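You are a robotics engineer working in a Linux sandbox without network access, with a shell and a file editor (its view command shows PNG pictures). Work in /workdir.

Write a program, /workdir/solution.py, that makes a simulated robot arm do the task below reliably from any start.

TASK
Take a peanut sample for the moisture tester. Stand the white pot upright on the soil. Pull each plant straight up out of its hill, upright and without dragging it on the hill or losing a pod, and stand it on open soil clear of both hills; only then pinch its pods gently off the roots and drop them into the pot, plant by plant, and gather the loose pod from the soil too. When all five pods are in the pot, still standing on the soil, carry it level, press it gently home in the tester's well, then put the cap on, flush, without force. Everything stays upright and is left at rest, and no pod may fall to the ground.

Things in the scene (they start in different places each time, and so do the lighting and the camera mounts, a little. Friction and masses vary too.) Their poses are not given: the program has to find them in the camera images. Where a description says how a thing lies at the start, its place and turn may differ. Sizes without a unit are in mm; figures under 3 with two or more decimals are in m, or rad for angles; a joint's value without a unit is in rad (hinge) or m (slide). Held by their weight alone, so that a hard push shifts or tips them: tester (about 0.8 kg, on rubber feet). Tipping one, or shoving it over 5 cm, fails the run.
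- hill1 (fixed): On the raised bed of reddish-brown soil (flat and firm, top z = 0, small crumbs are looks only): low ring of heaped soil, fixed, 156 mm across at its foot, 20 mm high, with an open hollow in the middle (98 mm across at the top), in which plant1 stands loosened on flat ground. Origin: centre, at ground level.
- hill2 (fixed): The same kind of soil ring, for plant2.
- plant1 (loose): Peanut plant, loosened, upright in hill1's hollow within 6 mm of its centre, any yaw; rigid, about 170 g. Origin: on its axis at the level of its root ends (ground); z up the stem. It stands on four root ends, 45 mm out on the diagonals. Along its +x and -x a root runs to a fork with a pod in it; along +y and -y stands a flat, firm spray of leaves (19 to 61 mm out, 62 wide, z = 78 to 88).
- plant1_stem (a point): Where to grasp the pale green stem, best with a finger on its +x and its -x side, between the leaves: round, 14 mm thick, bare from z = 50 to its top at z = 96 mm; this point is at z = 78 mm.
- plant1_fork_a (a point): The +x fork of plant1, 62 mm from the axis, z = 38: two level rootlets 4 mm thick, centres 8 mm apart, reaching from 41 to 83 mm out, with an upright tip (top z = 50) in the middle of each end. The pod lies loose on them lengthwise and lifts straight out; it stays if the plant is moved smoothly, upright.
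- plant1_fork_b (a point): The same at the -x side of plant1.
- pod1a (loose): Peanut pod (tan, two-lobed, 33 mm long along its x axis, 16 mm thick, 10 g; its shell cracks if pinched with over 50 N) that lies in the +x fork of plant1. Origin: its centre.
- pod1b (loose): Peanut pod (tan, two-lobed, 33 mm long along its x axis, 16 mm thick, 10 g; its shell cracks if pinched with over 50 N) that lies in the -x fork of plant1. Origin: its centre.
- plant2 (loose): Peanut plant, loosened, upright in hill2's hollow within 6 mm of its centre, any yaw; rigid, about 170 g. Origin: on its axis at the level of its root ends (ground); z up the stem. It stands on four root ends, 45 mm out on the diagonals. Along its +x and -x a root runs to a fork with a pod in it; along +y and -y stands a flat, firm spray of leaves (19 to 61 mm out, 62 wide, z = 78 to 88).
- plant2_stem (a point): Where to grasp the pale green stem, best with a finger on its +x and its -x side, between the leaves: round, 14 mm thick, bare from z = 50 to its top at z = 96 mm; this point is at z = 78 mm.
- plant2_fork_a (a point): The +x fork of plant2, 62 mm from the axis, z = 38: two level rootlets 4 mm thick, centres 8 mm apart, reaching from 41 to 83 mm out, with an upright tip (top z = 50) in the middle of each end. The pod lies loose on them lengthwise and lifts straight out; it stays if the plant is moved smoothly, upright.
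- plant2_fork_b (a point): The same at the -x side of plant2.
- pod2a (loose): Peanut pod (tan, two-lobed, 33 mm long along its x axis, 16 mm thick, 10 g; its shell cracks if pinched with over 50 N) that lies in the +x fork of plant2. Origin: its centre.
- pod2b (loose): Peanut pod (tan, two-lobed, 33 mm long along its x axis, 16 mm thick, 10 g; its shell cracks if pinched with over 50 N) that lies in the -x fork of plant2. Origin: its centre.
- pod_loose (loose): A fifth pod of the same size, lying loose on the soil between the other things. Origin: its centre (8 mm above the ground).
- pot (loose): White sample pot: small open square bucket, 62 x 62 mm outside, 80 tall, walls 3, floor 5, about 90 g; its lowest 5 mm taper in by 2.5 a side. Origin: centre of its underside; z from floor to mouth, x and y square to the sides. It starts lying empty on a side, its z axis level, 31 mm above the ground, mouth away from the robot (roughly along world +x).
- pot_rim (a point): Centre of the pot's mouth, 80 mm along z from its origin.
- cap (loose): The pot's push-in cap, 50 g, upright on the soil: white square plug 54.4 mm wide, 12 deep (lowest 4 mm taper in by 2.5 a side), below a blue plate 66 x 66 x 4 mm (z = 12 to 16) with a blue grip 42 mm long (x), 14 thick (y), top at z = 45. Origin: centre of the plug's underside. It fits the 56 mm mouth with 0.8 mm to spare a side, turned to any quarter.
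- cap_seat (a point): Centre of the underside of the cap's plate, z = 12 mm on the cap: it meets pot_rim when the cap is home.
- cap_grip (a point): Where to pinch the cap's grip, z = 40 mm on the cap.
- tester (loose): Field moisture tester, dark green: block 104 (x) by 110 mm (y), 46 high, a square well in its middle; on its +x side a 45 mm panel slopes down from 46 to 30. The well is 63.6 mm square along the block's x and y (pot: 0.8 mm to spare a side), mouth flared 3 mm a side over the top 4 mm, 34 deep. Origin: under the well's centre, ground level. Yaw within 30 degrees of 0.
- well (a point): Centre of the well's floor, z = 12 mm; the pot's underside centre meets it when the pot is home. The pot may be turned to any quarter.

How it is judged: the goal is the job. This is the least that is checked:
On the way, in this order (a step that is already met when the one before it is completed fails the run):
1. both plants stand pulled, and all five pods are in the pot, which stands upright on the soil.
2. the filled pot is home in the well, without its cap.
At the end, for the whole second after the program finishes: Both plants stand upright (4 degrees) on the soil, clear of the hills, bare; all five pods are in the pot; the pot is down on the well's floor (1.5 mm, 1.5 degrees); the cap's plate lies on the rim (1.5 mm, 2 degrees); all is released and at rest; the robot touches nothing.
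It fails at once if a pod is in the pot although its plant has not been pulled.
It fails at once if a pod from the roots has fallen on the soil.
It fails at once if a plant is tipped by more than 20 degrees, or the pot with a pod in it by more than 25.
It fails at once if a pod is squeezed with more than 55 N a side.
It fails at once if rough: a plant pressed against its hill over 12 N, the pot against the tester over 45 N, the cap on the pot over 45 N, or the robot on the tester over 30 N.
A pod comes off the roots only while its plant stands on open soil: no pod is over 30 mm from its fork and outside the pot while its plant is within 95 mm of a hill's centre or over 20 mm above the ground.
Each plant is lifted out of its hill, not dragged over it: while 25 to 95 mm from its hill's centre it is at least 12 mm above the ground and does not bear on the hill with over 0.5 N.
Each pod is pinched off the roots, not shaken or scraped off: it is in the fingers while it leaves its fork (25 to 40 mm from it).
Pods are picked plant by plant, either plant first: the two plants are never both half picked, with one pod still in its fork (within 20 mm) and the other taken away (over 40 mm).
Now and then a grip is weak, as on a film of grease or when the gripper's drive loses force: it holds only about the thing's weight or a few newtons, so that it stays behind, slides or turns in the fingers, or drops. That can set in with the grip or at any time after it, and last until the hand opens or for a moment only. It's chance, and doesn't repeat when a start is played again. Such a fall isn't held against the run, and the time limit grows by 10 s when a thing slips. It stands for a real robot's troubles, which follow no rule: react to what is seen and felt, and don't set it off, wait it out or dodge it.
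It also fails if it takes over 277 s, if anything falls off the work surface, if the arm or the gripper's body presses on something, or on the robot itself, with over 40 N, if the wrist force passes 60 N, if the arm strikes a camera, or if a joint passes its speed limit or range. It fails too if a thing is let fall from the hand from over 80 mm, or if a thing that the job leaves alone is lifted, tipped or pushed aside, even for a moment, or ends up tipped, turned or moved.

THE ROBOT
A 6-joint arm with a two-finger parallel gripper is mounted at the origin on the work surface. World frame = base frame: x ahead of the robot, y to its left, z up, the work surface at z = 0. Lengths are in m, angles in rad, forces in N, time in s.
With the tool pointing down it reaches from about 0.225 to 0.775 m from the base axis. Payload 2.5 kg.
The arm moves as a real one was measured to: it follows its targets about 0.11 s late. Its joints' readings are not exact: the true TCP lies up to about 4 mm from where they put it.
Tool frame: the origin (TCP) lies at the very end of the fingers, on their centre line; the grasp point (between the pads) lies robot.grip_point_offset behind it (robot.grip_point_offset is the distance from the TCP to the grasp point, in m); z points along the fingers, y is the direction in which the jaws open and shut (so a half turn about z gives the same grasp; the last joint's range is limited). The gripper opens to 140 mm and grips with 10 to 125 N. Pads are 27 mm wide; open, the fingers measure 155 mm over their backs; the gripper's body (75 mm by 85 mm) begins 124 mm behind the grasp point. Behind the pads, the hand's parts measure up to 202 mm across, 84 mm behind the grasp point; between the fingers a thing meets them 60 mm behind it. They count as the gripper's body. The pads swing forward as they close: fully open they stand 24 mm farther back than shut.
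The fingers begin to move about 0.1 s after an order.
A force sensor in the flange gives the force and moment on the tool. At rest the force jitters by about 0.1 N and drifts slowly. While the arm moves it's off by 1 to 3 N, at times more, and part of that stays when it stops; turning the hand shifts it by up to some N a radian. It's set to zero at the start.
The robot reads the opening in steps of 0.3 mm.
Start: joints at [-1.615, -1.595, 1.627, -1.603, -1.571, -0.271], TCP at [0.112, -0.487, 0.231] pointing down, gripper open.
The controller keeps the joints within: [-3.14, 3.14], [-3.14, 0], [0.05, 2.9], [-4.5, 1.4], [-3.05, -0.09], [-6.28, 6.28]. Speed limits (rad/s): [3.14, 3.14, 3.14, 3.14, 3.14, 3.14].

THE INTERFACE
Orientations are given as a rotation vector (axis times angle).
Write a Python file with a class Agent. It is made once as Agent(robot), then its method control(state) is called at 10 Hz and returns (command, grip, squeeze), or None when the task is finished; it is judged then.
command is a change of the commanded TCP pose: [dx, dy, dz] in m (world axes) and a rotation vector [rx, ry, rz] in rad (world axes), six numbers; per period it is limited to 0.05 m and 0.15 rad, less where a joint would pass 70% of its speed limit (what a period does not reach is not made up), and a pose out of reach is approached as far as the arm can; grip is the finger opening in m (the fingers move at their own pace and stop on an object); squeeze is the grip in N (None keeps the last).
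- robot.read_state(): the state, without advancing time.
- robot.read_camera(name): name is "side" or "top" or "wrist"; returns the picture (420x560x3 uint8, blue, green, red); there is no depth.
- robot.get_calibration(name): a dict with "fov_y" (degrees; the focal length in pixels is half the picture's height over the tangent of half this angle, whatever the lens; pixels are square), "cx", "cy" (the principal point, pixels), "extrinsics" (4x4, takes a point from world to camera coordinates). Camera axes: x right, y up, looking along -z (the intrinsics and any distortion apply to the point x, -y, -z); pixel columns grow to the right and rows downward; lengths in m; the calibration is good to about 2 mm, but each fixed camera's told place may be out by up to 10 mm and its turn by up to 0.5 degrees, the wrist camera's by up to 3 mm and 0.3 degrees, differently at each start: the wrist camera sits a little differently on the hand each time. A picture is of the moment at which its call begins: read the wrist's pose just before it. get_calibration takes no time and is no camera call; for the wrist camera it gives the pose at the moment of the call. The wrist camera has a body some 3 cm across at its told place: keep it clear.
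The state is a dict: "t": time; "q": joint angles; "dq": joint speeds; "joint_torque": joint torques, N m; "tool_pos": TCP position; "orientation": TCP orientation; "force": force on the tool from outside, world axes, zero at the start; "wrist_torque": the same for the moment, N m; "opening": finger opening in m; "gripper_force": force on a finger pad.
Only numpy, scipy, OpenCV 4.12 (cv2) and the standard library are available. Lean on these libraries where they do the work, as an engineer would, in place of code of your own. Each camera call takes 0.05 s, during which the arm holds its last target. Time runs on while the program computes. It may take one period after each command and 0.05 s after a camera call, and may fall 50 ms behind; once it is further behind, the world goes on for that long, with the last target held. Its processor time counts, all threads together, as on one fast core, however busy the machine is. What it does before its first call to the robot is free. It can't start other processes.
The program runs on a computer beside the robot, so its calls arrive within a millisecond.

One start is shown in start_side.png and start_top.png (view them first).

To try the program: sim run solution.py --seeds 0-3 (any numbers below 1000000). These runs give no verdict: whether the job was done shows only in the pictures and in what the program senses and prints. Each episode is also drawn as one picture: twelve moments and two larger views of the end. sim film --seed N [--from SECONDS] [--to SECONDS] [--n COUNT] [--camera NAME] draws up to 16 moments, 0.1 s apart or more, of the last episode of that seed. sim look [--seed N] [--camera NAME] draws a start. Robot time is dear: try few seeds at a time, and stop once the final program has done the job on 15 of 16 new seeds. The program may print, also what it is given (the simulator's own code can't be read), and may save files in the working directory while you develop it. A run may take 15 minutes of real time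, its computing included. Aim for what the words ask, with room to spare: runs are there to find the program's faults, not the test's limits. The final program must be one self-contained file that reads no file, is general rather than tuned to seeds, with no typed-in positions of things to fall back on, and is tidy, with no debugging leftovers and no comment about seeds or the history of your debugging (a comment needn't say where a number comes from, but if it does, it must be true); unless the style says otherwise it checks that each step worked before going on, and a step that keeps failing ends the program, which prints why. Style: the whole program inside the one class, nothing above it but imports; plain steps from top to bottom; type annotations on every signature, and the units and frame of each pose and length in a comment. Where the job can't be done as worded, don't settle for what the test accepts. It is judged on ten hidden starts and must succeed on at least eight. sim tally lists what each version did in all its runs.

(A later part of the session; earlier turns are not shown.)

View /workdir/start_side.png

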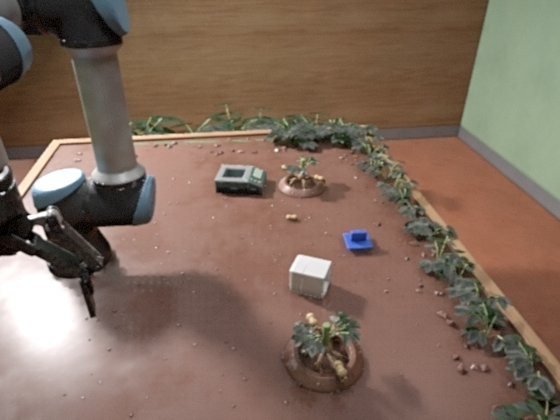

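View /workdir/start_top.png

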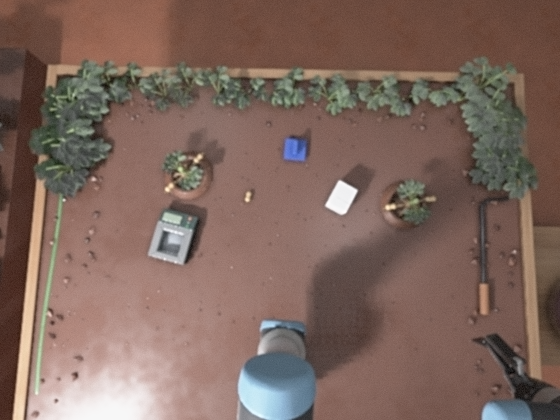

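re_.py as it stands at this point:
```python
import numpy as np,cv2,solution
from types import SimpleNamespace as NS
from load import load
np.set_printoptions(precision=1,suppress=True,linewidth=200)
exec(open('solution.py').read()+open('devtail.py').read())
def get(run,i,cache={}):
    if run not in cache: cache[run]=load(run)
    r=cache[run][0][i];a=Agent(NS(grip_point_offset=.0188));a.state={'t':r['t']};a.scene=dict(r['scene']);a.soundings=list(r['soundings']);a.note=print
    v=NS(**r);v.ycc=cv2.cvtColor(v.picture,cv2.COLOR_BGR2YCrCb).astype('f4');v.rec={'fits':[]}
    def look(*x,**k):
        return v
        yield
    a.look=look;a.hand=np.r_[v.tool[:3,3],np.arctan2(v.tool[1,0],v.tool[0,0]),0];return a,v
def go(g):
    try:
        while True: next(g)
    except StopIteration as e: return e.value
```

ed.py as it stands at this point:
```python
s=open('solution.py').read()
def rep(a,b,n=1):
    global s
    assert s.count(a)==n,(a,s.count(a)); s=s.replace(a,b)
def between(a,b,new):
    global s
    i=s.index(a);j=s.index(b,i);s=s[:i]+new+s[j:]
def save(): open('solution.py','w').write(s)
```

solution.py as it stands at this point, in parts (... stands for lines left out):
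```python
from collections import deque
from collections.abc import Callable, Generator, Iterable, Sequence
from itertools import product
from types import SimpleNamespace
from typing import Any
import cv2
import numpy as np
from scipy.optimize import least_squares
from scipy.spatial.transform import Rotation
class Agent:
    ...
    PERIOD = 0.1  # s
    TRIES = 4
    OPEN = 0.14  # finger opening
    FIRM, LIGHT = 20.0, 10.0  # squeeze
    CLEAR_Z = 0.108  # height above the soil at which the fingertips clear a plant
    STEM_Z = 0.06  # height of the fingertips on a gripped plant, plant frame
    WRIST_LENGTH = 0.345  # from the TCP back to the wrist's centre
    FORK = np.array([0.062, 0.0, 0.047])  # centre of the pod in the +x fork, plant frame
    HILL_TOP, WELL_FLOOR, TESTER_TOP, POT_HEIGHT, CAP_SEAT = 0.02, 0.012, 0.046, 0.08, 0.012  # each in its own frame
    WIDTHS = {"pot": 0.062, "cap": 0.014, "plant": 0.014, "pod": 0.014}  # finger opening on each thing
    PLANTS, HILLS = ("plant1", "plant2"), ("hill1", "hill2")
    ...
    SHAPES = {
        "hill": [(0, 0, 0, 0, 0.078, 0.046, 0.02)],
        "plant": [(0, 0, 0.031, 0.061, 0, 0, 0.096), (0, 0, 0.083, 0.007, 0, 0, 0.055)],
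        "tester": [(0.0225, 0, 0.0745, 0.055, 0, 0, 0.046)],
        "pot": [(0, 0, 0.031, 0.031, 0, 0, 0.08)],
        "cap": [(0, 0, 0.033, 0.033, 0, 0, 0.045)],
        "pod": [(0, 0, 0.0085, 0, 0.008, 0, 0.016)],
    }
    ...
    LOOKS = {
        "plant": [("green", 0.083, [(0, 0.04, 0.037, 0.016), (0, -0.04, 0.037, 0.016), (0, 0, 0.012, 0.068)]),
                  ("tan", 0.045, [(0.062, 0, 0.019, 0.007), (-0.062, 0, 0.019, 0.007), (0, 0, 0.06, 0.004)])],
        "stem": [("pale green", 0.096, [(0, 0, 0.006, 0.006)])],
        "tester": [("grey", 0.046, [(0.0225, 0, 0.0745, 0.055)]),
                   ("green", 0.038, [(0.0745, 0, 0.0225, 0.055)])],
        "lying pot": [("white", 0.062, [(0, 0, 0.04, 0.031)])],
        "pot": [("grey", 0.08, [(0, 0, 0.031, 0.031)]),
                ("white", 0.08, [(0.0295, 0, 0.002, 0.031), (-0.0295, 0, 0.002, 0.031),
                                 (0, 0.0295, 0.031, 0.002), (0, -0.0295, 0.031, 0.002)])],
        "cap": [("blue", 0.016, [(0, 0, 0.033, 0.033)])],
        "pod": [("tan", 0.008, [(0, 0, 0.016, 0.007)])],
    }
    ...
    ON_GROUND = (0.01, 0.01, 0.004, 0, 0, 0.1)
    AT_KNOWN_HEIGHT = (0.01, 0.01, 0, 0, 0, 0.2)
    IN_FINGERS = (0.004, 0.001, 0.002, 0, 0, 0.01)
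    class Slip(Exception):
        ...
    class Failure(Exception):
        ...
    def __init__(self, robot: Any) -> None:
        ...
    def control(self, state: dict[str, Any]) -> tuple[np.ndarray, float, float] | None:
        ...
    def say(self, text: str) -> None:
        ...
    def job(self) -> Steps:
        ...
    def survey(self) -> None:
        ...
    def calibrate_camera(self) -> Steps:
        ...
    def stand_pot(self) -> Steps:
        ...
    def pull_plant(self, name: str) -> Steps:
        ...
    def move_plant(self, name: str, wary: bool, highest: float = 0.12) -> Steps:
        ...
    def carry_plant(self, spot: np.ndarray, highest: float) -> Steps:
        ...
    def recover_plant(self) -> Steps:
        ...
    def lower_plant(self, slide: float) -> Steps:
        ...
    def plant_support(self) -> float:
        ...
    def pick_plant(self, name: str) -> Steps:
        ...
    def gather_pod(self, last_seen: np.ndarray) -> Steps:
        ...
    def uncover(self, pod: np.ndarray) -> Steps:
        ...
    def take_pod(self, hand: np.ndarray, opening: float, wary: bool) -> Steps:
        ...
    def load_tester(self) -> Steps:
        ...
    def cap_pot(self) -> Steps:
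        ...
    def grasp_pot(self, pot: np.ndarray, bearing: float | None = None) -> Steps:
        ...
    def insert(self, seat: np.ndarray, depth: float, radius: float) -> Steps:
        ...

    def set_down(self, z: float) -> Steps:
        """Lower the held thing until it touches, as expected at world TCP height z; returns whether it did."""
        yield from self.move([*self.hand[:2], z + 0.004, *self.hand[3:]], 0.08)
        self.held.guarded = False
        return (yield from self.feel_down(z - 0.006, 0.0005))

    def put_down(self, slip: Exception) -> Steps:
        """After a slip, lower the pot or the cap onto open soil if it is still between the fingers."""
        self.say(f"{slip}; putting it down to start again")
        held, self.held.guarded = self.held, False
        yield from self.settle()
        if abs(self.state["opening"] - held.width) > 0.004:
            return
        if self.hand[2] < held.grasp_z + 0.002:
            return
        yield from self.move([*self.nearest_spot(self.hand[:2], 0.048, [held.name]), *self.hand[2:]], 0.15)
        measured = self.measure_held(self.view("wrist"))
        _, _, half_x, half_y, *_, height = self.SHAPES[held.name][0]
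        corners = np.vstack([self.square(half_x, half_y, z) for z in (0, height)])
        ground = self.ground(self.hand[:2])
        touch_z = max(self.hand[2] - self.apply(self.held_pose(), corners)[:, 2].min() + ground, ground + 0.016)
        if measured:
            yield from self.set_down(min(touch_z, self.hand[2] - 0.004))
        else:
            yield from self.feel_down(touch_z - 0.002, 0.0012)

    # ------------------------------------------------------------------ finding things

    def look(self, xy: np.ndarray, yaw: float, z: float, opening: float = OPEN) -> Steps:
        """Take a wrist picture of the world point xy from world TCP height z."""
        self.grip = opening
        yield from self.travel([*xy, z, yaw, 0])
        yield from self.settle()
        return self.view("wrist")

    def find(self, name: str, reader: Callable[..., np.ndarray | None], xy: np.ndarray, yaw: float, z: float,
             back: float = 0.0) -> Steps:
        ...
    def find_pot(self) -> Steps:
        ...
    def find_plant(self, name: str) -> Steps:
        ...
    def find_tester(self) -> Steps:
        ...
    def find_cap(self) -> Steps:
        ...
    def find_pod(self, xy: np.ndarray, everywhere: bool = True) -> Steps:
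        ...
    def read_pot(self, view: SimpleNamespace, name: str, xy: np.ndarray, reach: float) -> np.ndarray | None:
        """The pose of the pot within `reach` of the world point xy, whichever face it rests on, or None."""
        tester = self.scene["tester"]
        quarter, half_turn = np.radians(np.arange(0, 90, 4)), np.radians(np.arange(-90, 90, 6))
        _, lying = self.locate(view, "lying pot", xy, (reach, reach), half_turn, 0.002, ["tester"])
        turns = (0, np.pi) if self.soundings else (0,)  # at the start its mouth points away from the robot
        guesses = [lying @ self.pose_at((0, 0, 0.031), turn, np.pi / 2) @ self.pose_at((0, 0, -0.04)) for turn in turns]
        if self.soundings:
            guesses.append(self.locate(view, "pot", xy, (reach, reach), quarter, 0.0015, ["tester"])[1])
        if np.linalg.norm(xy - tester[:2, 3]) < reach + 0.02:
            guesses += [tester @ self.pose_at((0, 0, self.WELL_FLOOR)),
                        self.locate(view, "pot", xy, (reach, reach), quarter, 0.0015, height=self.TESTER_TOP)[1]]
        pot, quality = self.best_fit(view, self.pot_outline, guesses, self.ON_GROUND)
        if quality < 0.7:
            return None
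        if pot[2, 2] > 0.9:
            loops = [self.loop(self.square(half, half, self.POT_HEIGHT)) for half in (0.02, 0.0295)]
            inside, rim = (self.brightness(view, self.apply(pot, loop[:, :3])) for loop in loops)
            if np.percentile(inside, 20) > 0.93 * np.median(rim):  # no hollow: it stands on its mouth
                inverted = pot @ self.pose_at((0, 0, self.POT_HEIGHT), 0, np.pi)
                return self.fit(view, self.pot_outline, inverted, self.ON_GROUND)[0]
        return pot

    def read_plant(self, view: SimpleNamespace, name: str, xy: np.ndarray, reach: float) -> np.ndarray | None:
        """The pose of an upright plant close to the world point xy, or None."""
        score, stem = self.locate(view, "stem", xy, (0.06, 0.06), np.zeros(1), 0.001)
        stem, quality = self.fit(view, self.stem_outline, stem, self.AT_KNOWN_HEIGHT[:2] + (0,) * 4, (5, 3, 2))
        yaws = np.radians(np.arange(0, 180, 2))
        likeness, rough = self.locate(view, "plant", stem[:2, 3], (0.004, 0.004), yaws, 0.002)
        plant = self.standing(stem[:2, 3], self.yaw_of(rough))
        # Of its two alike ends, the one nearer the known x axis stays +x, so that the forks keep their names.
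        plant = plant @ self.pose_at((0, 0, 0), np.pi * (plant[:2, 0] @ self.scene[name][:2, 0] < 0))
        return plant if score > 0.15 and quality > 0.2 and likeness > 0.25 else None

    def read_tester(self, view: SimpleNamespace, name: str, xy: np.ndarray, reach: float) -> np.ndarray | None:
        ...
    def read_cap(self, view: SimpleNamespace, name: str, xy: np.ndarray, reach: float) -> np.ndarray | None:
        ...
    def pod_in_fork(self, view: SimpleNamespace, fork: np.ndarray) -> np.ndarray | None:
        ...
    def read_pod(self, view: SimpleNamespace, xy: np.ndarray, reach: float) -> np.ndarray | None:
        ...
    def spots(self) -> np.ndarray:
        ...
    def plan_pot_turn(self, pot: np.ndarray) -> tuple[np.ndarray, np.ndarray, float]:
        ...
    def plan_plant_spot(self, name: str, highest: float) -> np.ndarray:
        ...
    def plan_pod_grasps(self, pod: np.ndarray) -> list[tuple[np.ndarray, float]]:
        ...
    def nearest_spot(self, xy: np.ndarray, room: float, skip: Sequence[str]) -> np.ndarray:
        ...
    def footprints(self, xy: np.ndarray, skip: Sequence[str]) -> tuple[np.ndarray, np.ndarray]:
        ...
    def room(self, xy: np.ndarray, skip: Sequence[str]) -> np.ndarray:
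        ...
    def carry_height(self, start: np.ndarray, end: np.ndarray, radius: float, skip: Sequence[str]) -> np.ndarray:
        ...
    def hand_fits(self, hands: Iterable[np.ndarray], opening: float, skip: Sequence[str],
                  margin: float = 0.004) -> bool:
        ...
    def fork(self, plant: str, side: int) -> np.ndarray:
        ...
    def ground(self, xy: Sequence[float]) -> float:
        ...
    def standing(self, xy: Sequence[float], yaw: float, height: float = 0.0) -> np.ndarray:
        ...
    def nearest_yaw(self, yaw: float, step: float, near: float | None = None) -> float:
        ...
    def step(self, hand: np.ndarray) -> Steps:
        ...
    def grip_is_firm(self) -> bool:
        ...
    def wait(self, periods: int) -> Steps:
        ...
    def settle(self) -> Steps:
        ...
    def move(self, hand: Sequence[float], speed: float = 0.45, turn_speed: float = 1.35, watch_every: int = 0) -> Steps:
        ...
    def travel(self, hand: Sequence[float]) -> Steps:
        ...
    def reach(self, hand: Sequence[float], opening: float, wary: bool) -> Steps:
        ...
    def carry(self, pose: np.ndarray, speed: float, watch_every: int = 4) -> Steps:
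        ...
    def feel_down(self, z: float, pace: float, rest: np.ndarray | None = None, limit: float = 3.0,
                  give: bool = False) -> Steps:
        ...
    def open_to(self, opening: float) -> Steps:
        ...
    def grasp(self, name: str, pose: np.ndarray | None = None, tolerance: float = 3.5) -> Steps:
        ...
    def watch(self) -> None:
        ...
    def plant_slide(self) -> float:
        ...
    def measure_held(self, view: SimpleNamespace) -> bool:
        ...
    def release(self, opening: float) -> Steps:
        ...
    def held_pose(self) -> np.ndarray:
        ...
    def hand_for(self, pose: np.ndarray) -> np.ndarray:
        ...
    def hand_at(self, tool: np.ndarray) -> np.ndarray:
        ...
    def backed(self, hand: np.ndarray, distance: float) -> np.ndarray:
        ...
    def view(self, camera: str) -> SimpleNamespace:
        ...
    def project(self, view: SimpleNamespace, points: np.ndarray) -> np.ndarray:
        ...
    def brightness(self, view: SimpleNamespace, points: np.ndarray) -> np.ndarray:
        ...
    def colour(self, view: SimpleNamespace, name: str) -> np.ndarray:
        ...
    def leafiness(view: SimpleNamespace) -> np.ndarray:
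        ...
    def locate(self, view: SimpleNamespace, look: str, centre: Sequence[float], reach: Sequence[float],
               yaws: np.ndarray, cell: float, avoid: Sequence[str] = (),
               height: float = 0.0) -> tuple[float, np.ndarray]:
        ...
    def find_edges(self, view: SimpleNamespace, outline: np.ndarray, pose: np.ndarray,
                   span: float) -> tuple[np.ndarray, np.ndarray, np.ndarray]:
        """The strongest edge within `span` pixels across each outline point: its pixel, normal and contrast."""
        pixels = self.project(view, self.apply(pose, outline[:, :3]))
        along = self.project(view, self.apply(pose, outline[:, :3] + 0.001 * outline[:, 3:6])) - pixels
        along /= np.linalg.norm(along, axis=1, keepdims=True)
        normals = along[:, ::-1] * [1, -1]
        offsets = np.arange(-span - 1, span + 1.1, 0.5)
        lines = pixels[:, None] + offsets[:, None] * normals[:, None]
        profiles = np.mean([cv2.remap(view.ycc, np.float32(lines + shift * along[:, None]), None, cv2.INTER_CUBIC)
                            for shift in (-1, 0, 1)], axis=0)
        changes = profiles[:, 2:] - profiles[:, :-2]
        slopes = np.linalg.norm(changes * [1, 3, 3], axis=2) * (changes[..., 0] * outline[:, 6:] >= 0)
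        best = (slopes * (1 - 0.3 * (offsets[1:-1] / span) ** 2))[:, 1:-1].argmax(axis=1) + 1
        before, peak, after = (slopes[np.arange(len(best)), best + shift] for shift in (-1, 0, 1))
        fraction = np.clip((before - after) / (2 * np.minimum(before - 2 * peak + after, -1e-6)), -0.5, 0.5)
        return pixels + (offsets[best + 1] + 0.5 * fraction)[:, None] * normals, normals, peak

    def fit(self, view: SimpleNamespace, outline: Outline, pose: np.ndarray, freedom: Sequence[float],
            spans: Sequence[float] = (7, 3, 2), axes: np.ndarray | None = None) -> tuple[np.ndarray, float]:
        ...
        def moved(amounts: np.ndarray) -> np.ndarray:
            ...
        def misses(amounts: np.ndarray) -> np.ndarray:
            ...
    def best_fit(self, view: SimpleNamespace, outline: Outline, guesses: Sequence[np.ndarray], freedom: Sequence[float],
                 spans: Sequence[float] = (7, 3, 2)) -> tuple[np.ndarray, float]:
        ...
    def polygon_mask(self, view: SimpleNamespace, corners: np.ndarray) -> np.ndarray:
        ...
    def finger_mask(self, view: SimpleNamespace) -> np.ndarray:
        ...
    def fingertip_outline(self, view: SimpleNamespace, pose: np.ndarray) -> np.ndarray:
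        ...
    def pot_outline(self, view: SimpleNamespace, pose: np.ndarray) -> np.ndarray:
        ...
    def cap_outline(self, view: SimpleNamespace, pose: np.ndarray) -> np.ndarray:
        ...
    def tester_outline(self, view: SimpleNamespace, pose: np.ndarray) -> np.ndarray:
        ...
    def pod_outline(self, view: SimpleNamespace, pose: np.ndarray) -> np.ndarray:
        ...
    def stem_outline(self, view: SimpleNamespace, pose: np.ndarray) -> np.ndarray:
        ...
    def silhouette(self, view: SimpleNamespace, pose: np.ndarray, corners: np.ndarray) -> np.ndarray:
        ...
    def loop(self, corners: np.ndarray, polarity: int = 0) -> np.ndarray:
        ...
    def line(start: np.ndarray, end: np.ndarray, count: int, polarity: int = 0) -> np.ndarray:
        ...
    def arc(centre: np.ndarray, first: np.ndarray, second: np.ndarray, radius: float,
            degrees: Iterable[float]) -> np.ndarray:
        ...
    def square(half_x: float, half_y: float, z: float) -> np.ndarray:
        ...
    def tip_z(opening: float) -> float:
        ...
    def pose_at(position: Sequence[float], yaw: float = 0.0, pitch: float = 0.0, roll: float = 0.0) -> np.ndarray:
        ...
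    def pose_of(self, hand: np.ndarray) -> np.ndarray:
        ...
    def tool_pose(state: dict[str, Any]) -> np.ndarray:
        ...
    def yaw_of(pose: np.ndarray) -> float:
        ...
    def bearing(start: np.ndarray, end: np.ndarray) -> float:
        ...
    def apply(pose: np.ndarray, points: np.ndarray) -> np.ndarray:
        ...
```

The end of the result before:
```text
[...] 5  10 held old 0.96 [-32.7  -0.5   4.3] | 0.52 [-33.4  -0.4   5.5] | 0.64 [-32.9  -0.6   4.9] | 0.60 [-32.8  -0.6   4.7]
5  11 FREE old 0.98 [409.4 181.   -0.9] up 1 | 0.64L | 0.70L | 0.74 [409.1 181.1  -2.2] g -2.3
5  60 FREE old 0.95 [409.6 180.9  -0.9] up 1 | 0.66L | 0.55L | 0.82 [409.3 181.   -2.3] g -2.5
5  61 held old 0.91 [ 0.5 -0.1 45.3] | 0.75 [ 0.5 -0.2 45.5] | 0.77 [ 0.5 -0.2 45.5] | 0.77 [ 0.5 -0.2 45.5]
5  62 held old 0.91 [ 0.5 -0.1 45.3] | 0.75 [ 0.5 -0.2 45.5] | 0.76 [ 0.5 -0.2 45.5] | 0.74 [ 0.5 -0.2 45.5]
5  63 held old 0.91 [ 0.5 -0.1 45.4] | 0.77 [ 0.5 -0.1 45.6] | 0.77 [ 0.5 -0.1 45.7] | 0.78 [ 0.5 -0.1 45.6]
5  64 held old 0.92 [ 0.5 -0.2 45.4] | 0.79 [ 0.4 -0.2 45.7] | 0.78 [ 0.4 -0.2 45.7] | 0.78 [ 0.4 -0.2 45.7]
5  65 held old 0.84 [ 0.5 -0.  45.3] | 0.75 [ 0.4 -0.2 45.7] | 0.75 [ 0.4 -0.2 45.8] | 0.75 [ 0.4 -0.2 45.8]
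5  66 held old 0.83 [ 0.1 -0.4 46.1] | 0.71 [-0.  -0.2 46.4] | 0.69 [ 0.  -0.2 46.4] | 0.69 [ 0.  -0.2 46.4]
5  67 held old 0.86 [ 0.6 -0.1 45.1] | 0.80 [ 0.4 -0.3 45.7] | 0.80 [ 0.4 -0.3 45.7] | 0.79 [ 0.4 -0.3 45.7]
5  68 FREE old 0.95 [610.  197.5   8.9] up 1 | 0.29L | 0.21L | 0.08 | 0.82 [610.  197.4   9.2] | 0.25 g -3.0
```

```bash
cd /workdir && cat > pg.py <<'P'
import sys,time
from re_ import *
for run in "104 105 2 3 4 5 0 6 7 8 9 10 11 12 13 14 15 1".split():
    V=load(run)[0]
    for i,r in enumerate(V):
        F=[f for f in r['fits'] if f[2]=='pot_outline']
        if not F or r['opening']<.07: continue
        a,v=get(run,i);a.note=lambda x:0
        if not a.soundings:
            a.soundings=[np.array([.4,0,-.002])]
            xy=(F[0][3][:2,3]+.04*F[0][3][:2,2])
            g=a.locate(v,'pot',xy,(.07,.07),np.radians(np.arange(0,90,4)),.0015)[1]
            F=F+[(0,0,0,g,g)]
        R=[a.fit(v,a.pot_outline,f[4],a.ON_GROUND) for f in F]
        U=[x for x in R if x[0][2,2]>.9];Ly=[x[1] for x in R if x[0][2,2]<.9]
        p,q=max(U,key=lambda x:x[1])
        o=a.pot_outline(v,p);e,n,c=a.find_edges(v,o,p,2);d=((e-a.project(v,a.apply(p,o[:,:3])))*n).sum(1)
        s=f"{run} {i:3d} oldup {max(F,key=lambda f:f[1])[3][2,2]:2.0f} U {q:.2f} others {sorted([round(x[1],2) for x in U])[:-1]} L {max(Ly):.2f} z {1e3*(p[2,3]-a.ground(p[:2,3])):.1f}"
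        for k in (1,-1,0):
            m=(o[:,6]==k);g=m&(c>7);s+=f" | vis {g.sum()/max(m.sum(),1):.2f} med {np.median(d[g]) if g.any() else 0:.2f} in {np.mean(abs(d[m])<.7):.2f} {np.mean((abs(d[m])<1.2)&(c[m]>7)):.2f}"
        print(s)
P
python3 pg.py 2>&1 | grep -v Warn
```

```text
104   4 oldup  0 U 0.27 others [] L 0.98 z -5.4 | vis 0.75 med 1.46 in 0.31 0.24 | vis 0.60 med -0.38 in 0.57 0.54 | vis 0.19 med -1.22 in 0.29 0.10
104  12 oldup  1 U 0.60 others [] L 0.44 z 0.3 | vis 1.00 med -0.40 in 0.69 0.97 | vis 0.92 med 0.36 in 0.57 0.90 | vis 0.62 med 0.16 in 0.56 0.56
104  14 oldup  1 U 0.62 others [] L 0.47 z 0.4 | vis 1.00 med -0.49 in 0.65 0.81 | vis 0.95 med 0.22 in 0.62 0.91 | vis 1.00 med 2.25 in 0.38 0.47
104  18 oldup  1 U 0.96 others [] L 0.42 z 0.9 | vis 1.00 med -0.22 in 0.99 1.00 | vis 1.00 med 0.50 in 0.94 1.00 | vis 0.97 med -0.01 in 0.94 0.94
104  25 oldup  1 U 0.88 others [] L 0.08 z 0.6 | vis 1.00 med -0.42 in 0.90 1.00 | vis 1.00 med 0.47 in 0.84 1.00 | vis 0.97 med 0.06 in 0.90 0.94
104  30 oldup  1 U 0.91 others [0.04, 0.54] L 0.12 z 13.1 | vis 1.00 med -0.23 in 1.00 1.00 | vis 1.00 med 0.46 in 0.82 1.00 | vis 1.00 med -0.03 in 0.83 0.83
104  35 oldup  1 U 0.88 others [0.08, 0.55] L 0.24 z 13.2 | vis 1.00 med -0.22 in 1.00 1.00 | vis 1.00 med 0.48 in 0.78 1.00 | vis 1.00 med -0.07 in 0.67 0.83
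105   4 oldup  0 U 0.42 others [] L 0.93 z 6.6 | vis 0.49 med 0.17 in 0.68 0.47 | vis 0.65 med -1.31 in 0.34 0.29 | vis 0.88 med -0.13 in 0.82 0.85
105  11 oldup  1 U 0.67 others [] L 0.54 z -0.9 | vis 1.00 med -0.33 in 0.74 0.96 | vis 0.92 med 0.36 in 0.56 0.88 | vis 1.00 med 0.25 in 0.75 0.78
105  13 oldup  1 U 0.74 others [] L 0.56 z -0.8 | vis 1.00 med -0.48 in 0.68 0.86 | vis 0.95 med 0.20 in 0.73 0.85 | vis 1.00 med 0.36 in 0.84 0.94
105  20 oldup  1 U 0.85 others [0.04, 0.65] L 0.11 z 13.7 | vis 1.00 med -0.29 in 0.99 1.00 | vis 1.00 med 0.54 in 0.70 1.00 | vis 1.00 med 0.02 in 0.50 0.67
105  24 oldup  1 U 0.77 others [] L 0.52 z 11.8 | vis 1.00 med -0.40 in 0.68 0.99 | vis 0.97 med 0.33 in 0.96 0.97 | vis 1.00 med 0.61 in 0.59 0.97
105  29 oldup  1 U 0.79 others [0.08, 0.51] L 0.16 z 1.9 | vis 1.00 med -0.36 in 0.95 1.00 | vis 0.98 med 0.53 in 0.65 0.93 | vis 1.00 med 0.62 in 0.50 0.75
105  34 oldup  1 U 0.76 others [0.06, 0.52] L 0.17 z 1.9 | vis 1.00 med -0.34 in 0.91 1.00 | vis 0.96 med 0.51 in 0.62 0.90 | vis 1.00 med 0.39 in 0.75 1.00
2   4 oldup  0 U 0.32 others [] L 1.00 z 3.8 | vis 0.48 med 0.55 in 0.47 0.41 | vis 0.68 med -0.38 in 0.59 0.45 | vis 0.91 med 0.38 in 0.35 0.56
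2  11 oldup  1 U 0.90 others [] L 0.56 z -0.6 | vis 1.00 med -0.32 in 1.00 1.00 | vis 0.99 med 0.46 in 0.75 0.97 | vis 1.00 med -0.02 in 1.00 1.00
2  61 oldup  1 U 0.88 others [] L 0.75 z -1.2 | vis 0.99 med -0.35 in 0.75 0.99 | vis 1.00 med 0.46 in 0.97 1.00 | vis 1.00 med 0.05 in 1.00 1.00
2  69 oldup  1 U 0.86 others [0.12, 0.67] L 0.15 z 12.3 | vis 1.00 med -0.23 in 0.98 1.00 | vis 1.00 med 0.50 in 0.73 1.00 | vis 1.00 med 0.05 in 0.83 1.00
3   4 oldup  0 U 0.40 others [] L 1.00 z -4.4 | vis 0.75 med 1.62 in 0.34 0.23 | vis 0.69 med -0.04 in 0.61 0.64 | vis 0.81 med -0.14 in 0.72 0.62
3  11 oldup  1 U 0.81 others [] L 0.70 z -0.4 | vis 1.00 med -0.36 in 0.93 1.00 | vis 0.93 med 0.35 in 0.70 0.80 | vis 1.00 med 0.13 in 0.94 1.00
3  57 oldup  1 U 0.79 others [] L 0.69 z 0.8 | vis 1.00 med -0.18 in 0.95 1.00 | vis 0.97 med 0.40 in 0.58 0.80 | vis 1.00 med 0.10 in 0.94 1.00
3  65 oldup  1 U 0.76 others [0.1, 0.35] L 0.16 z 13.5 | vis 1.00 med -0.26 in 0.99 1.00 | vis 0.95 med 0.50 in 0.54 0.89 | vis 1.00 med 0.14 in 0.83 0.83
4   4 oldup  0 U 0.31 others [] L 0.96 z -5.3 | vis 0.75 med 1.51 in 0.29 0.23 | vis 0.73 med -0.32 in 0.61 0.64 | vis 0.17 med -2.00 in 0.17 0.07
4  11 oldup  1 U 0.88 others [] L 0.64 z 0.1 | vis 1.00 med -0.22 in 0.99 1.00 | vis 0.92 med 0.56 in 0.74 0.83 | vis 1.00 med 0.13 in 0.97 1.00
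4  59 oldup  1 U 0.68 others [] L 0.44 z 0.1 | vis 1.00 med -0.34 in 0.75 1.00 | vis 0.86 med 0.37 in 0.61 0.81 | vis 0.94 med 0.50 in 0.59 0.94
4  63 oldup  1 U 0.78 others [] L 0.45 z 0.8 | vis 1.00 med -0.36 in 0.97 1.00 | vis 0.90 med 0.57 in 0.61 0.79 | vis 1.00 med 0.50 in 0.66 1.00
4  70 oldup  1 U 0.73 others [0.07, 0.4] L 0.09 z 14.2 | vis 1.00 med -0.22 in 0.97 1.00 | vis 0.84 med 0.37 in 0.51 0.76 | vis 1.00 med 0.41 in 0.33 1.00
5   4 oldup  0 U 0.40 others [] L 0.96 z 14.4 | vis 0.51 med 2.25 in 0.44 0.23 | vis 0.71 med 0.17 in 0.53 0.51 | vis 0.97 med -0.56 in 0.59 0.81
5  11 oldup  1 U 0.74 others [] L 0.70 z 0.2 | vis 1.00 med -0.41 in 0.73 1.00 | vis 1.00 med 0.26 in 0.65 0.86 | vis 1.00 med 0.19 in 1.00 1.00
5  60 oldup  1 U 0.82 others [] L 0.66 z 0.2 | vis 1.00 med -0.48 in 0.81 1.00 | vis 0.97 med 0.42 in 0.79 0.86 | vis 1.00 med 0.05 in 1.00 1.00
5  68 oldup  1 U 0.82 others [0.08, 0.25] L 0.29 z 12.1 | vis 1.00 med -0.33 in 0.97 1.00 | vis 0.98 med 0.56 in 0.68 0.93 | vis 1.00 med 0.20 in 0.67 0.83
0   4 oldup  0 U 0.42 others [] L 0.98 z 5.6 | vis 0.49 med 0.16 in 0.62 0.47 | vis 0.72 med -1.06 in 0.39 0.41 | vis 0.94 med -0.09 in 0.73 0.70
0  14 oldup  1 U 0.86 others [] L 0.59 z -0.8 | vis 1.00 med -0.45 in 0.72 1.00 | vis 1.00 med 0.36 in 0.99 1.00 | vis 0.91 med 0.05 in 0.94 0.88
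0  18 oldup  1 U 0.85 others [] L 0.51 z -0.4 | vis 1.00 med -0.45 in 0.86 1.00 | vis 1.00 med 0.37 in 0.84 0.97 | vis 0.97 med 0.12 in 0.75 0.78
0  24 oldup  1 U 0.79 others [] L 0.66 z -0.5 | vis 1.00 med -0.42 in 0.72 1.00 | vis 1.00 med 0.40 in 0.83 1.00 | vis 0.94 med -0.01 in 0.84 0.81
6   4 oldup  0 U 0.40 others [] L 0.99 z 5.3 | vis 0.51 med -0.05 in 0.47 0.42 | vis 0.69 med -0.12 in 0.60 0.49 | vis 0.94 med -0.04 in 0.76 0.76
6   9 oldup  0 U 0.39 others [] L 0.97 z 12.5 | vis 0.49 med 1.75 in 0.16 0.05 | vis 0.68 med 0.12 in 0.83 0.68 | vis 0.97 med -0.35 in 0.81 0.81
6  16 oldup  1 U 0.81 others [] L 0.42 z 0.4 | vis 1.00 med -0.46 in 0.71 0.92 | vis 1.00 med 0.28 in 0.86 1.00 | vis 1.00 med 0.11 in 0.88 0.94
6  84 oldup  1 U 0.71 others [] L 0.42 z 1.1 | vis 1.00 med -0.49 in 0.61 1.00 | vis 0.97 med 0.47 in 0.74 0.93 | vis 0.94 med 0.03 in 0.84 0.88
7   4 oldup  0 U 0.42 others [] L 0.99 z 11.1 | vis 0.49 med 1.75 in 0.40 0.22 | vis 0.75 med -0.06 in 0.57 0.59 | vis 1.00 med -0.03 in 0.79 0.82
7  14 oldup  1 U 0.80 others [] L 0.80 z 0.0 | vis 1.00 med -0.54 in 0.68 1.00 | vis 0.99 med 0.38 in 0.92 0.99 | vis 0.91 med 0.13 in 0.88 0.88
8   4 oldup  0 U 0.42 others [] L 1.00 z -3.1 | vis 0.75 med 1.70 in 0.31 0.23 | vis 0.64 med 0.07 in 0.58 0.54 | vis 0.84 med -0.51 in 0.77 0.71
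8  11 oldup  1 U 0.84 others [] L 0.72 z -1.6 | vis 0.89 med -0.32 in 0.99 0.89 | vis 1.00 med 0.47 in 0.75 0.93 | vis 1.00 med -0.11 in 1.00 1.00
9   4 oldup  0 U 0.32 others [] L 1.00 z -14.0 | vis 0.70 med 0.16 in 0.54 0.66 | vis 0.77 med -0.90 in 0.39 0.40 | vis 0.07 med -1.88 in 0.34 0.00
9  11 oldup  1 U 0.81 others [] L 0.71 z -1.9 | vis 0.83 med -0.34 in 0.92 0.81 | vis 0.86 med 0.41 in 0.76 0.81 | vis 1.00 med -0.16 in 1.00 1.00
9  68 oldup  1 U 0.79 others [] L 0.69 z -0.9 | vis 0.88 med -0.27 in 0.83 0.78 | vis 0.89 med 0.46 in 0.74 0.80 | vis 1.00 med -0.22 in 1.00 1.00
9  76 oldup  1 U 0.90 others [] L 0.67 z -0.4 | vis 1.00 med -0.37 in 0.88 1.00 | vis 1.00 med 0.47 in 0.88 0.99 | vis 1.00 med -0.01 in 1.00 1.00
9  82 oldup  1 U 0.88 others [0.09, 0.39] L 0.09 z 12.8 | vis 1.00 med -0.30 in 1.00 1.00 | vis 0.97 med 0.44 in 0.79 0.97 | vis 1.00 med 0.34 in 0.83 1.00
10   4 oldup  0 U 0.42 others [] L 0.98 z 13.0 | vis 0.49 med 2.25 in 0.45 0.22 | vis 0.74 med -0.03 in 0.59 0.53 | vis 1.00 med -0.05 in 0.76 0.82
10  11 oldup  1 U 0.91 others [] L 0.68 z 0.0 | vis 1.00 med -0.36 in 0.94 1.00 | vis 0.99 med 0.47 in 0.88 0.96 | vis 0.97 med 0.11 in 0.81 0.78
11   4 oldup  0 U 0.32 others [] L 0.97 z -2.7 | vis 0.75 med 1.65 in 0.29 0.23 | vis 0.69 med -0.08 in 0.64 0.59 | vis 0.35 med -2.11 in 0.16 0.06
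11  14 oldup  1 U 0.71 others [] L 0.61 z -0.0 | vis 1.00 med -0.65 in 0.52 0.85 | vis 1.00 med 0.37 in 0.86 0.97 | vis 0.91 med 0.11 in 0.91 0.81
12   4 oldup  0 U 0.29 others [] L 0.98 z 3.2 | vis 0.50 med 1.75 in 0.35 0.24 | vis 0.65 med -0.16 in 0.40 0.27 | vis 0.84 med -0.11 in 0.81 0.75
12  13 oldup  1 U 0.88 others [] L 0.61 z -0.6 | vis 1.00 med -0.40 in 0.91 1.00 | vis 0.99 med 0.43 in 0.83 0.95 | vis 1.00 med 0.06 in 0.94 1.00
12  15 oldup  1 U 0.76 others [] L 0.64 z 0.5 | vis 1.00 med -0.41 in 0.88 1.00 | vis 1.00 med 0.39 in 0.59 0.93 | vis 1.00 med 0.09 in 1.00 1.00
12  24 oldup  0 U 0.15 others [] L 0.31 z -4.7 | vis 0.65 med 0.25 in 0.31 0.34 | vis 0.62 med -0.47 in 0.31 0.34 | vis 0.66 med 0.75 in 0.28 0.21
12  25 oldup  1 U 0.19 others [] L 0.29 z -3.1 | vis 0.55 med 0.01 in 0.36 0.34 | vis 0.51 med 0.28 in 0.34 0.23 | vis 0.77 med -0.15 in 0.35 0.47
12  26 oldup  1 U 0.20 others [] L 0.07 z 11.6 | vis 0.45 med -0.20 in 0.31 0.21 | vis 0.58 med -0.10 in 0.36 0.35 | vis 0.91 med -0.99 in 0.23 0.40
13   4 oldup  0 U 0.39 others [] L 1.00 z -16.9 | vis 0.71 med 0.09 in 0.71 0.68 | vis 0.88 med -1.25 in 0.27 0.38 | vis 0.03 med 1.98 in 0.45 0.00
13  11 oldup  1 U 0.94 others [] L 0.71 z 0.6 | vis 1.00 med -0.22 in 1.00 1.00 | vis 1.00 med 0.52 in 0.84 1.00 | vis 1.00 med -0.06 in 1.00 1.00
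13  13 oldup  1 U 0.86 others [] L 0.68 z 1.4 | vis 1.00 med -0.14 in 0.99 0.99 | vis 0.94 med 0.44 in 0.69 0.92 | vis 1.00 med -0.13 in 1.00 1.00
13  22 oldup  1 U 0.94 others [0.1, 0.24] L 0.13 z 13.3 | vis 1.00 med -0.33 in 0.98 1.00 | vis 1.00 med 0.44 in 0.84 1.00 | vis 1.00 med 0.18 in 1.00 1.00
14   4 oldup  0 U 0.30 others [] L 0.98 z -5.6 | vis 0.75 med 1.55 in 0.36 0.23 | vis 0.58 med -0.26 in 0.59 0.52 | vis 0.42 med -1.17 in 0.13 0.23
14  11 oldup  1 U 0.89 others [] L 0.69 z 0.1 | vis 1.00 med -0.38 in 0.95 1.00 | vis 0.99 med 0.47 in 0.82 0.97 | vis 1.00 med 0.02 in 0.88 0.97
14  13 oldup  1 U 0.77 others [] L 0.66 z -0.3 | vis 1.00 med -0.53 in 0.61 0.91 | vis 1.00 med 0.27 in 0.85 1.00 | vis 1.00 med 0.38 in 0.91 1.00
14  22 oldup  1 U 0.88 others [] L 0.67 z -0.3 | vis 1.00 med -0.58 in 0.75 1.00 | vis 1.00 med 0.25 in 0.96 1.00 | vis 1.00 med 0.15 in 0.97 1.00
14  29 oldup  1 U 0.95 others [0.06, 0.32] L 0.14 z 13.7 | vis 1.00 med -0.32 in 1.00 1.00 | vis 1.00 med 0.46 in 0.91 1.00 | vis 1.00 med 0.30 in 0.83 1.00
15   4 oldup  0 U 0.40 others [] L 1.00 z -17.9 | vis 0.70 med 0.18 in 0.54 0.46 | vis 0.83 med -0.37 in 0.48 0.53 | vis 0.11 med 0.81 in 0.14 0.11
15   7 oldup  0 U 0.34 others [] L 1.00 z -16.1 | vis 0.75 med 0.03 in 0.89 0.74 | vis 0.66 med -1.61 in 0.00 0.06 | vis 1.00 med 2.11 in 0.17 0.24
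15  14 oldup  1 U 0.92 others [] L 0.68 z -1.4 | vis 0.99 med -0.48 in 0.89 0.99 | vis 1.00 med 0.33 in 0.94 1.00 | vis 1.00 med 0.09 in 1.00 1.00
15  16 oldup  1 U 0.93 others [] L 0.72 z 0.1 | vis 0.98 med -0.28 in 1.00 0.98 | vis 0.98 med 0.40 in 0.86 0.98 | vis 1.00 med 0.10 in 0.97 1.00
15  19 oldup  1 U 0.96 others [] L 0.68 z -0.4 | vis 0.97 med -0.29 in 0.98 0.97 | vis 1.00 med 0.43 in 0.96 1.00 | vis 1.00 med 0.06 in 1.00 1.00
15  26 oldup  1 U 0.83 others [0.11, 0.51] L 0.31 z 13.3 | vis 0.90 med -0.23 in 0.94 0.88 | vis 1.00 med 0.40 in 0.76 0.98 | vis 1.00 med 0.11 in 1.00 1.00
1   4 oldup  0 U 0.34 others [0.34] L 1.00 z -15.5 | vis 0.75 med 0.06 in 0.82 0.73 | vis 0.71 med -1.58 in 0.11 0.04 | vis 1.00 med 1.75 in 0.18 0.25
1   8 oldup  1 U 0.77 others [] L 0.69 z -1.2 | vis 0.81 med -0.50 in 0.65 0.79 | vis 1.00 med 0.30 in 0.86 0.95 | vis 1.00 med 0.12 in 1.00 1.00
1  44 oldup  1 U 0.78 others [] L 0.69 z -0.8 | vis 0.82 med -0.52 in 0.80 0.80 | vis 0.98 med 0.37 in 0.72 0.95 | vis 1.00 med 0.13 in 1.00 1.00
1  53 oldup  1 U 0.91 others [0.04] L 0.08 z 11.9 | vis 0.97 med -0.45 in 0.88 0.96 | vis 1.00 med 0.34 in 0.97 0.99 | vis 1.00 med 0.16 in 1.00 1.00
```

```bash
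cd /workdir && cat > e2.py <<'P'
from ed import *
rep('''        return pixels + (offsets[best + 1] + 0.5 * fraction)[:, None] * normals, normals, peak
''','''        bleed = 0.4 * outline[:, 6]  # pixels by which the bright side spreads into the dark one
        return pixels + (offsets[best + 1] + 0.5 * fraction + bleed)[:, None] * normals, normals, peak
''')
between('''        tester = self.scene["tester"]
        quarter, half_turn''','''    def read_plant''','''        tester, fallen = self.scene["tester"], []
        quarter, half_turn = np.radians(np.arange(0, 90, 4)), np.radians(np.arange(-90, 90, 6))
        if self.soundings:  # at the start it lies, with its mouth away from the robot
            guesses = [self.locate(view, "pot", xy, (reach, reach), quarter, 0.0015, ["tester"])[1]]
            if np.linalg.norm(xy - tester[:2, 3]) < reach + 0.02:
                guesses += [tester @ self.pose_at((0, 0, self.WELL_FLOOR)),
                            self.locate(view, "pot", xy, (reach, reach), quarter, 0.0015, height=self.TESTER_TOP)[1]]
            pot, quality = self.best_fit(view, self.pot_outline, guesses, self.ON_GROUND)
            loops = [self.loop(self.square(half, half, self.POT_HEIGHT)) for half in (0.02, 0.0295)]
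            inside, rim = (self.brightness(view, self.apply(pot, loop[:, :3])) for loop in loops)
            if np.percentile(inside, 20) > 0.93 * np.median(rim):  # no hollow: it may stand on its mouth
                fallen.append(pot @ self.pose_at((0, 0, self.POT_HEIGHT), 0, np.pi))
            elif quality > 0.6:
                return pot
        _, lying = self.locate(view, "lying pot", xy, (reach, reach), half_turn, 0.002, ["tester"])
        fallen += [lying @ self.pose_at((0, 0, 0.031), turn, np.pi / 2) @ self.pose_at((0, 0, -0.04))
                   for turn in ((0, np.pi) if self.soundings else (0,))]
        pot, quality = self.best_fit(view, self.pot_outline, fallen, self.ON_GROUND)
        return pot if quality > 0.8 else None

''')
between('''        if self.hand[2] < held.grasp_z + 0.002:''','''    # ------------------------------------------------------------------ finding''','''        if self.hand[2] < held.grasp_z + 0.002:
            return
        measured = self.measure_held(self.view("wrist"))
        _, _, half_x, half_y, *_, height = self.SHAPES[held.name][0]
        corners = np.vstack([self.square(half_x, half_y, z) for z in (0, height)])
        hang = self.hand[2] - self.apply(self.held_pose(), corners)[:, 2].min()  # its lowest point below the TCP
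        xy = self.held_pose()[:2, 3]
        if self.hand[2] - hang < self.ground(xy) + self.carry_height(xy, xy, 0.001, [held.name]):
            yield from self.feel_down(self.hand[2] - 0.035, 0.0012)  # it is partly in its seat: no moving sideways
            return
        held.guarded, held.firm = True, False
        try:
            yield from self.move([*self.nearest_spot(self.hand[:2], 0.055, [held.name]), *self.hand[2:]], 0.15)
        except self.Slip as again:
            self.say(str(again))
            return
        held.guarded = False
        touch_z = self.ground(self.hand[:2]) + max(hang, 0.016)
        if measured:
            yield from self.set_down(min(touch_z, self.hand[2] - 0.004))
        else:
            yield from self.feel_down(touch_z - 0.002, 0.0012)

''')
save()
P
python3 e2.py; python3 pg.py 2>&1 | cut -c1-75 | grep 'oldup  1'; grep -n "def put_down" -A32 solution.py
```

```text
104  12 oldup  1 U 0.87 others [] L 0.44 z 0.1 | vis 1.00 med -0.13 in 1.00
104  14 oldup  1 U 0.86 others [] L 0.47 z 0.7 | vis 1.00 med -0.10 in 1.00
104  18 oldup  1 U 0.98 others [] L 0.42 z 0.3 | vis 1.00 med 0.05 in 1.00 
104  25 oldup  1 U 0.99 others [] L 0.08 z 0.4 | vis 1.00 med -0.04 in 1.00
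104  30 oldup  1 U 0.99 others [0.05, 0.51] L 0.12 z 12.4 | vis 1.00 med 0.
104  35 oldup  1 U 0.99 others [0.07, 0.51] L 0.24 z 12.4 | vis 1.00 med 0.
105  11 oldup  1 U 0.91 others [] L 0.54 z -1.3 | vis 1.00 med -0.09 in 1.0
105  13 oldup  1 U 0.87 others [] L 0.56 z -0.6 | vis 1.00 med -0.04 in 0.9
105  20 oldup  1 U 0.99 others [0.05, 0.59] L 0.11 z 12.8 | vis 1.00 med 0.
105  24 oldup  1 U 0.88 others [] L 0.52 z 12.2 | vis 1.00 med -0.04 in 1.0
105  29 oldup  1 U 0.97 others [0.08, 0.51] L 0.16 z 1.2 | vis 1.00 med -0.
105  34 oldup  1 U 0.98 others [0.06, 0.47] L 0.17 z 1.1 | vis 1.00 med -0.
2  11 oldup  1 U 0.98 others [] L 0.56 z -1.3 | vis 1.00 med -0.01 in 1.00 
2  61 oldup  1 U 1.00 others [] L 0.75 z -1.3 | vis 0.99 med -0.00 in 1.00 
2  69 oldup  1 U 0.99 others [0.12, 0.59] L 0.15 z 11.7 | vis 1.00 med 0.00
3  11 oldup  1 U 0.91 others [] L 0.70 z -1.2 | vis 1.00 med -0.01 in 1.00 
3  57 oldup  1 U 0.91 others [] L 0.69 z -0.3 | vis 1.00 med -0.02 in 1.00 
3  65 oldup  1 U 0.95 others [0.1, 0.32] L 0.16 z 12.4 | vis 1.00 med -0.04
4  11 oldup  1 U 0.92 others [] L 0.64 z -0.8 | vis 1.00 med -0.02 in 1.00 
4  59 oldup  1 U 0.85 others [] L 0.44 z -0.5 | vis 1.00 med -0.06 in 1.00 
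4  63 oldup  1 U 0.88 others [] L 0.45 z -0.2 | vis 1.00 med -0.07 in 0.99 
4  70 oldup  1 U 0.90 others [0.07, 0.39] L 0.09 z 13.0 | vis 1.00 med -0.0
5  11 oldup  1 U 0.92 others [] L 0.70 z 0.0 | vis 1.00 med -0.04 in 1.00 1
5  60 oldup  1 U 0.93 others [] L 0.66 z -0.1 | vis 1.00 med -0.08 in 1.00 
5  68 oldup  1 U 0.97 others [0.08, 0.35] L 0.29 z 11.4 | vis 1.00 med -0.0
0  14 oldup  1 U 0.98 others [] L 0.59 z -0.5 | vis 1.00 med -0.04 in 1.00 
0  18 oldup  1 U 0.96 others [] L 0.51 z -0.5 | vis 1.00 med -0.02 in 1.00 
0  24 oldup  1 U 0.97 others [] L 0.66 z -0.7 | vis 1.00 med -0.05 in 1.00 
6  16 oldup  1 U 0.97 others [] L 0.42 z 0.7 | vis 1.00 med -0.05 in 1.00 1
6  84 oldup  1 U 0.96 others [] L 0.42 z 1.0 | vis 1.00 med -0.12 in 1.00 1
7  14 oldup  1 U 0.96 others [] L 0.80 z 0.4 | vis 1.00 med -0.09 in 1.00 1
8  11 oldup  1 U 0.94 others [] L 0.72 z -2.3 | vis 0.88 med -0.05 in 0.99 
9  11 oldup  1 U 0.83 others [] L 0.71 z -2.4 | vis 0.83 med 0.01 in 0.94 0
9  68 oldup  1 U 0.81 others [] L 0.69 z -1.5 | vis 0.85 med -0.01 in 0.89 
9  76 oldup  1 U 1.00 others [] L 0.67 z -0.9 | vis 1.00 med -0.08 in 1.00 
9  82 oldup  1 U 0.98 others [0.09, 0.37] L 0.09 z 12.0 | vis 1.00 med 0.00
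10  11 oldup  1 U 0.95 others [] L 0.68 z -0.3 | vis 1.00 med -0.07 in 1.00
11  14 oldup  1 U 0.93 others [] L 0.61 z 0.5 | vis 1.00 med -0.14 in 0.99 
12  13 oldup  1 U 0.97 others [] L 0.61 z -0.9 | vis 1.00 med -0.01 in 1.00
12  15 oldup  1 U 0.96 others [] L 0.64 z -0.0 | vis 1.00 med -0.09 in 1.00
12  25 oldup  1 U 0.19 others [] L 0.29 z -4.0 | vis 0.50 med 0.22 in 0.36 
12  26 oldup  1 U 0.20 others [] L 0.07 z 11.4 | vis 0.44 med 0.11 in 0.34 
13  11 oldup  1 U 1.00 others [] L 0.71 z -0.2 | vis 1.00 med 0.03 in 1.00 
13  13 oldup  1 U 0.94 others [] L 0.68 z 0.2 | vis 1.00 med 0.02 in 0.99 0
13  22 oldup  1 U 1.00 others [0.12, 0.28] L 0.13 z 12.8 | vis 1.00 med -0.
14  11 oldup  1 U 0.97 others [] L 0.69 z -0.4 | vis 1.00 med -0.04 in 1.00
14  13 oldup  1 U 0.93 others [] L 0.66 z 0.2 | vis 1.00 med -0.07 in 1.00 
14  22 oldup  1 U 0.99 others [] L 0.67 z 0.4 | vis 1.00 med -0.06 in 1.00 
14  29 oldup  1 U 0.99 others [0.06, 0.28] L 0.14 z 13.2 | vis 1.00 med -0.
15  14 oldup  1 U 1.00 others [] L 0.68 z -1.3 | vis 0.99 med -0.02 in 1.00
15  16 oldup  1 U 0.98 others [] L 0.72 z -0.4 | vis 0.98 med 0.01 in 0.99 
15  19 oldup  1 U 0.99 others [] L 0.68 z -0.7 | vis 0.97 med 0.02 in 0.99 
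15  26 oldup  1 U 0.94 others [0.12, 0.45] L 0.31 z 12.8 | vis 0.89 med -0.
1   8 oldup  1 U 0.88 others [] L 0.69 z -0.7 | vis 0.79 med -0.08 in 0.93 
1  44 oldup  1 U 0.89 others [] L 0.69 z -0.9 | vis 0.81 med -0.12 in 0.98 
1  53 oldup  1 U 0.98 others [0.04] L 0.08 z 12.2 | vis 0.96 med 0.01 in 1.
454:    def put_down(self, slip: Exception) -> Steps:
455-        """After a slip, lower the pot or the cap onto open soil if it is still between the fingers."""
456-        self.say(f"{slip}; putting it down to start again")
457-        held, self.held.guarded = self.held, False
458-        yield from self.settle()
459-        if abs(self.state["opening"] - held.width) > 0.004:
460-            return
461-        if self.hand[2] < held.grasp_z + 0.002:
462-            return
463-        measured = self.measure_held(self.view("wrist"))
464-        _, _, half_x, half_y, *_, height = self.SHAPES[held.name][0]
465-        corners = np.vstack([self.square(half_x, half_y, z) for z in (0, height)])
466-        hang = self.hand[2] - self.apply(self.held_pose(), corners)[:, 2].min()  # its lowest point below the TCP
467-        xy = self.held_pose()[:2, 3]
468-        if self.hand[2] - hang < self.ground(xy) + self.carry_height(xy, xy, 0.001, [held.name]):
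469-            yield from self.feel_down(self.hand[2] - 0.035, 0.0012)  # it is partly in its seat: no moving sideways
470-            return
471-        held.guarded, held.firm = True, False
472-        try:
473-            yield from self.move([*self.nearest_spot(self.hand[:2], 0.055, [held.name]), *self.hand[2:]], 0.15)
474-        except self.Slip as again:
475-            self.say(str(again))
476-            return
477-        held.guarded = False
478-        touch_z = self.ground(self.hand[:2]) + max(hang, 0.016)
479-        if measured:
480-            yield from self.set_down(min(touch_z, self.hand[2] - 0.004))
481-        else:
482-            yield from self.feel_down(touch_z - 0.002, 0.0012)
483-
484-    # ------------------------------------------------------------------ finding things
485-
486-    def look(self, xy: np.ndarray, yaw: float, z: float, opening: float = OPEN) -> Steps:
```

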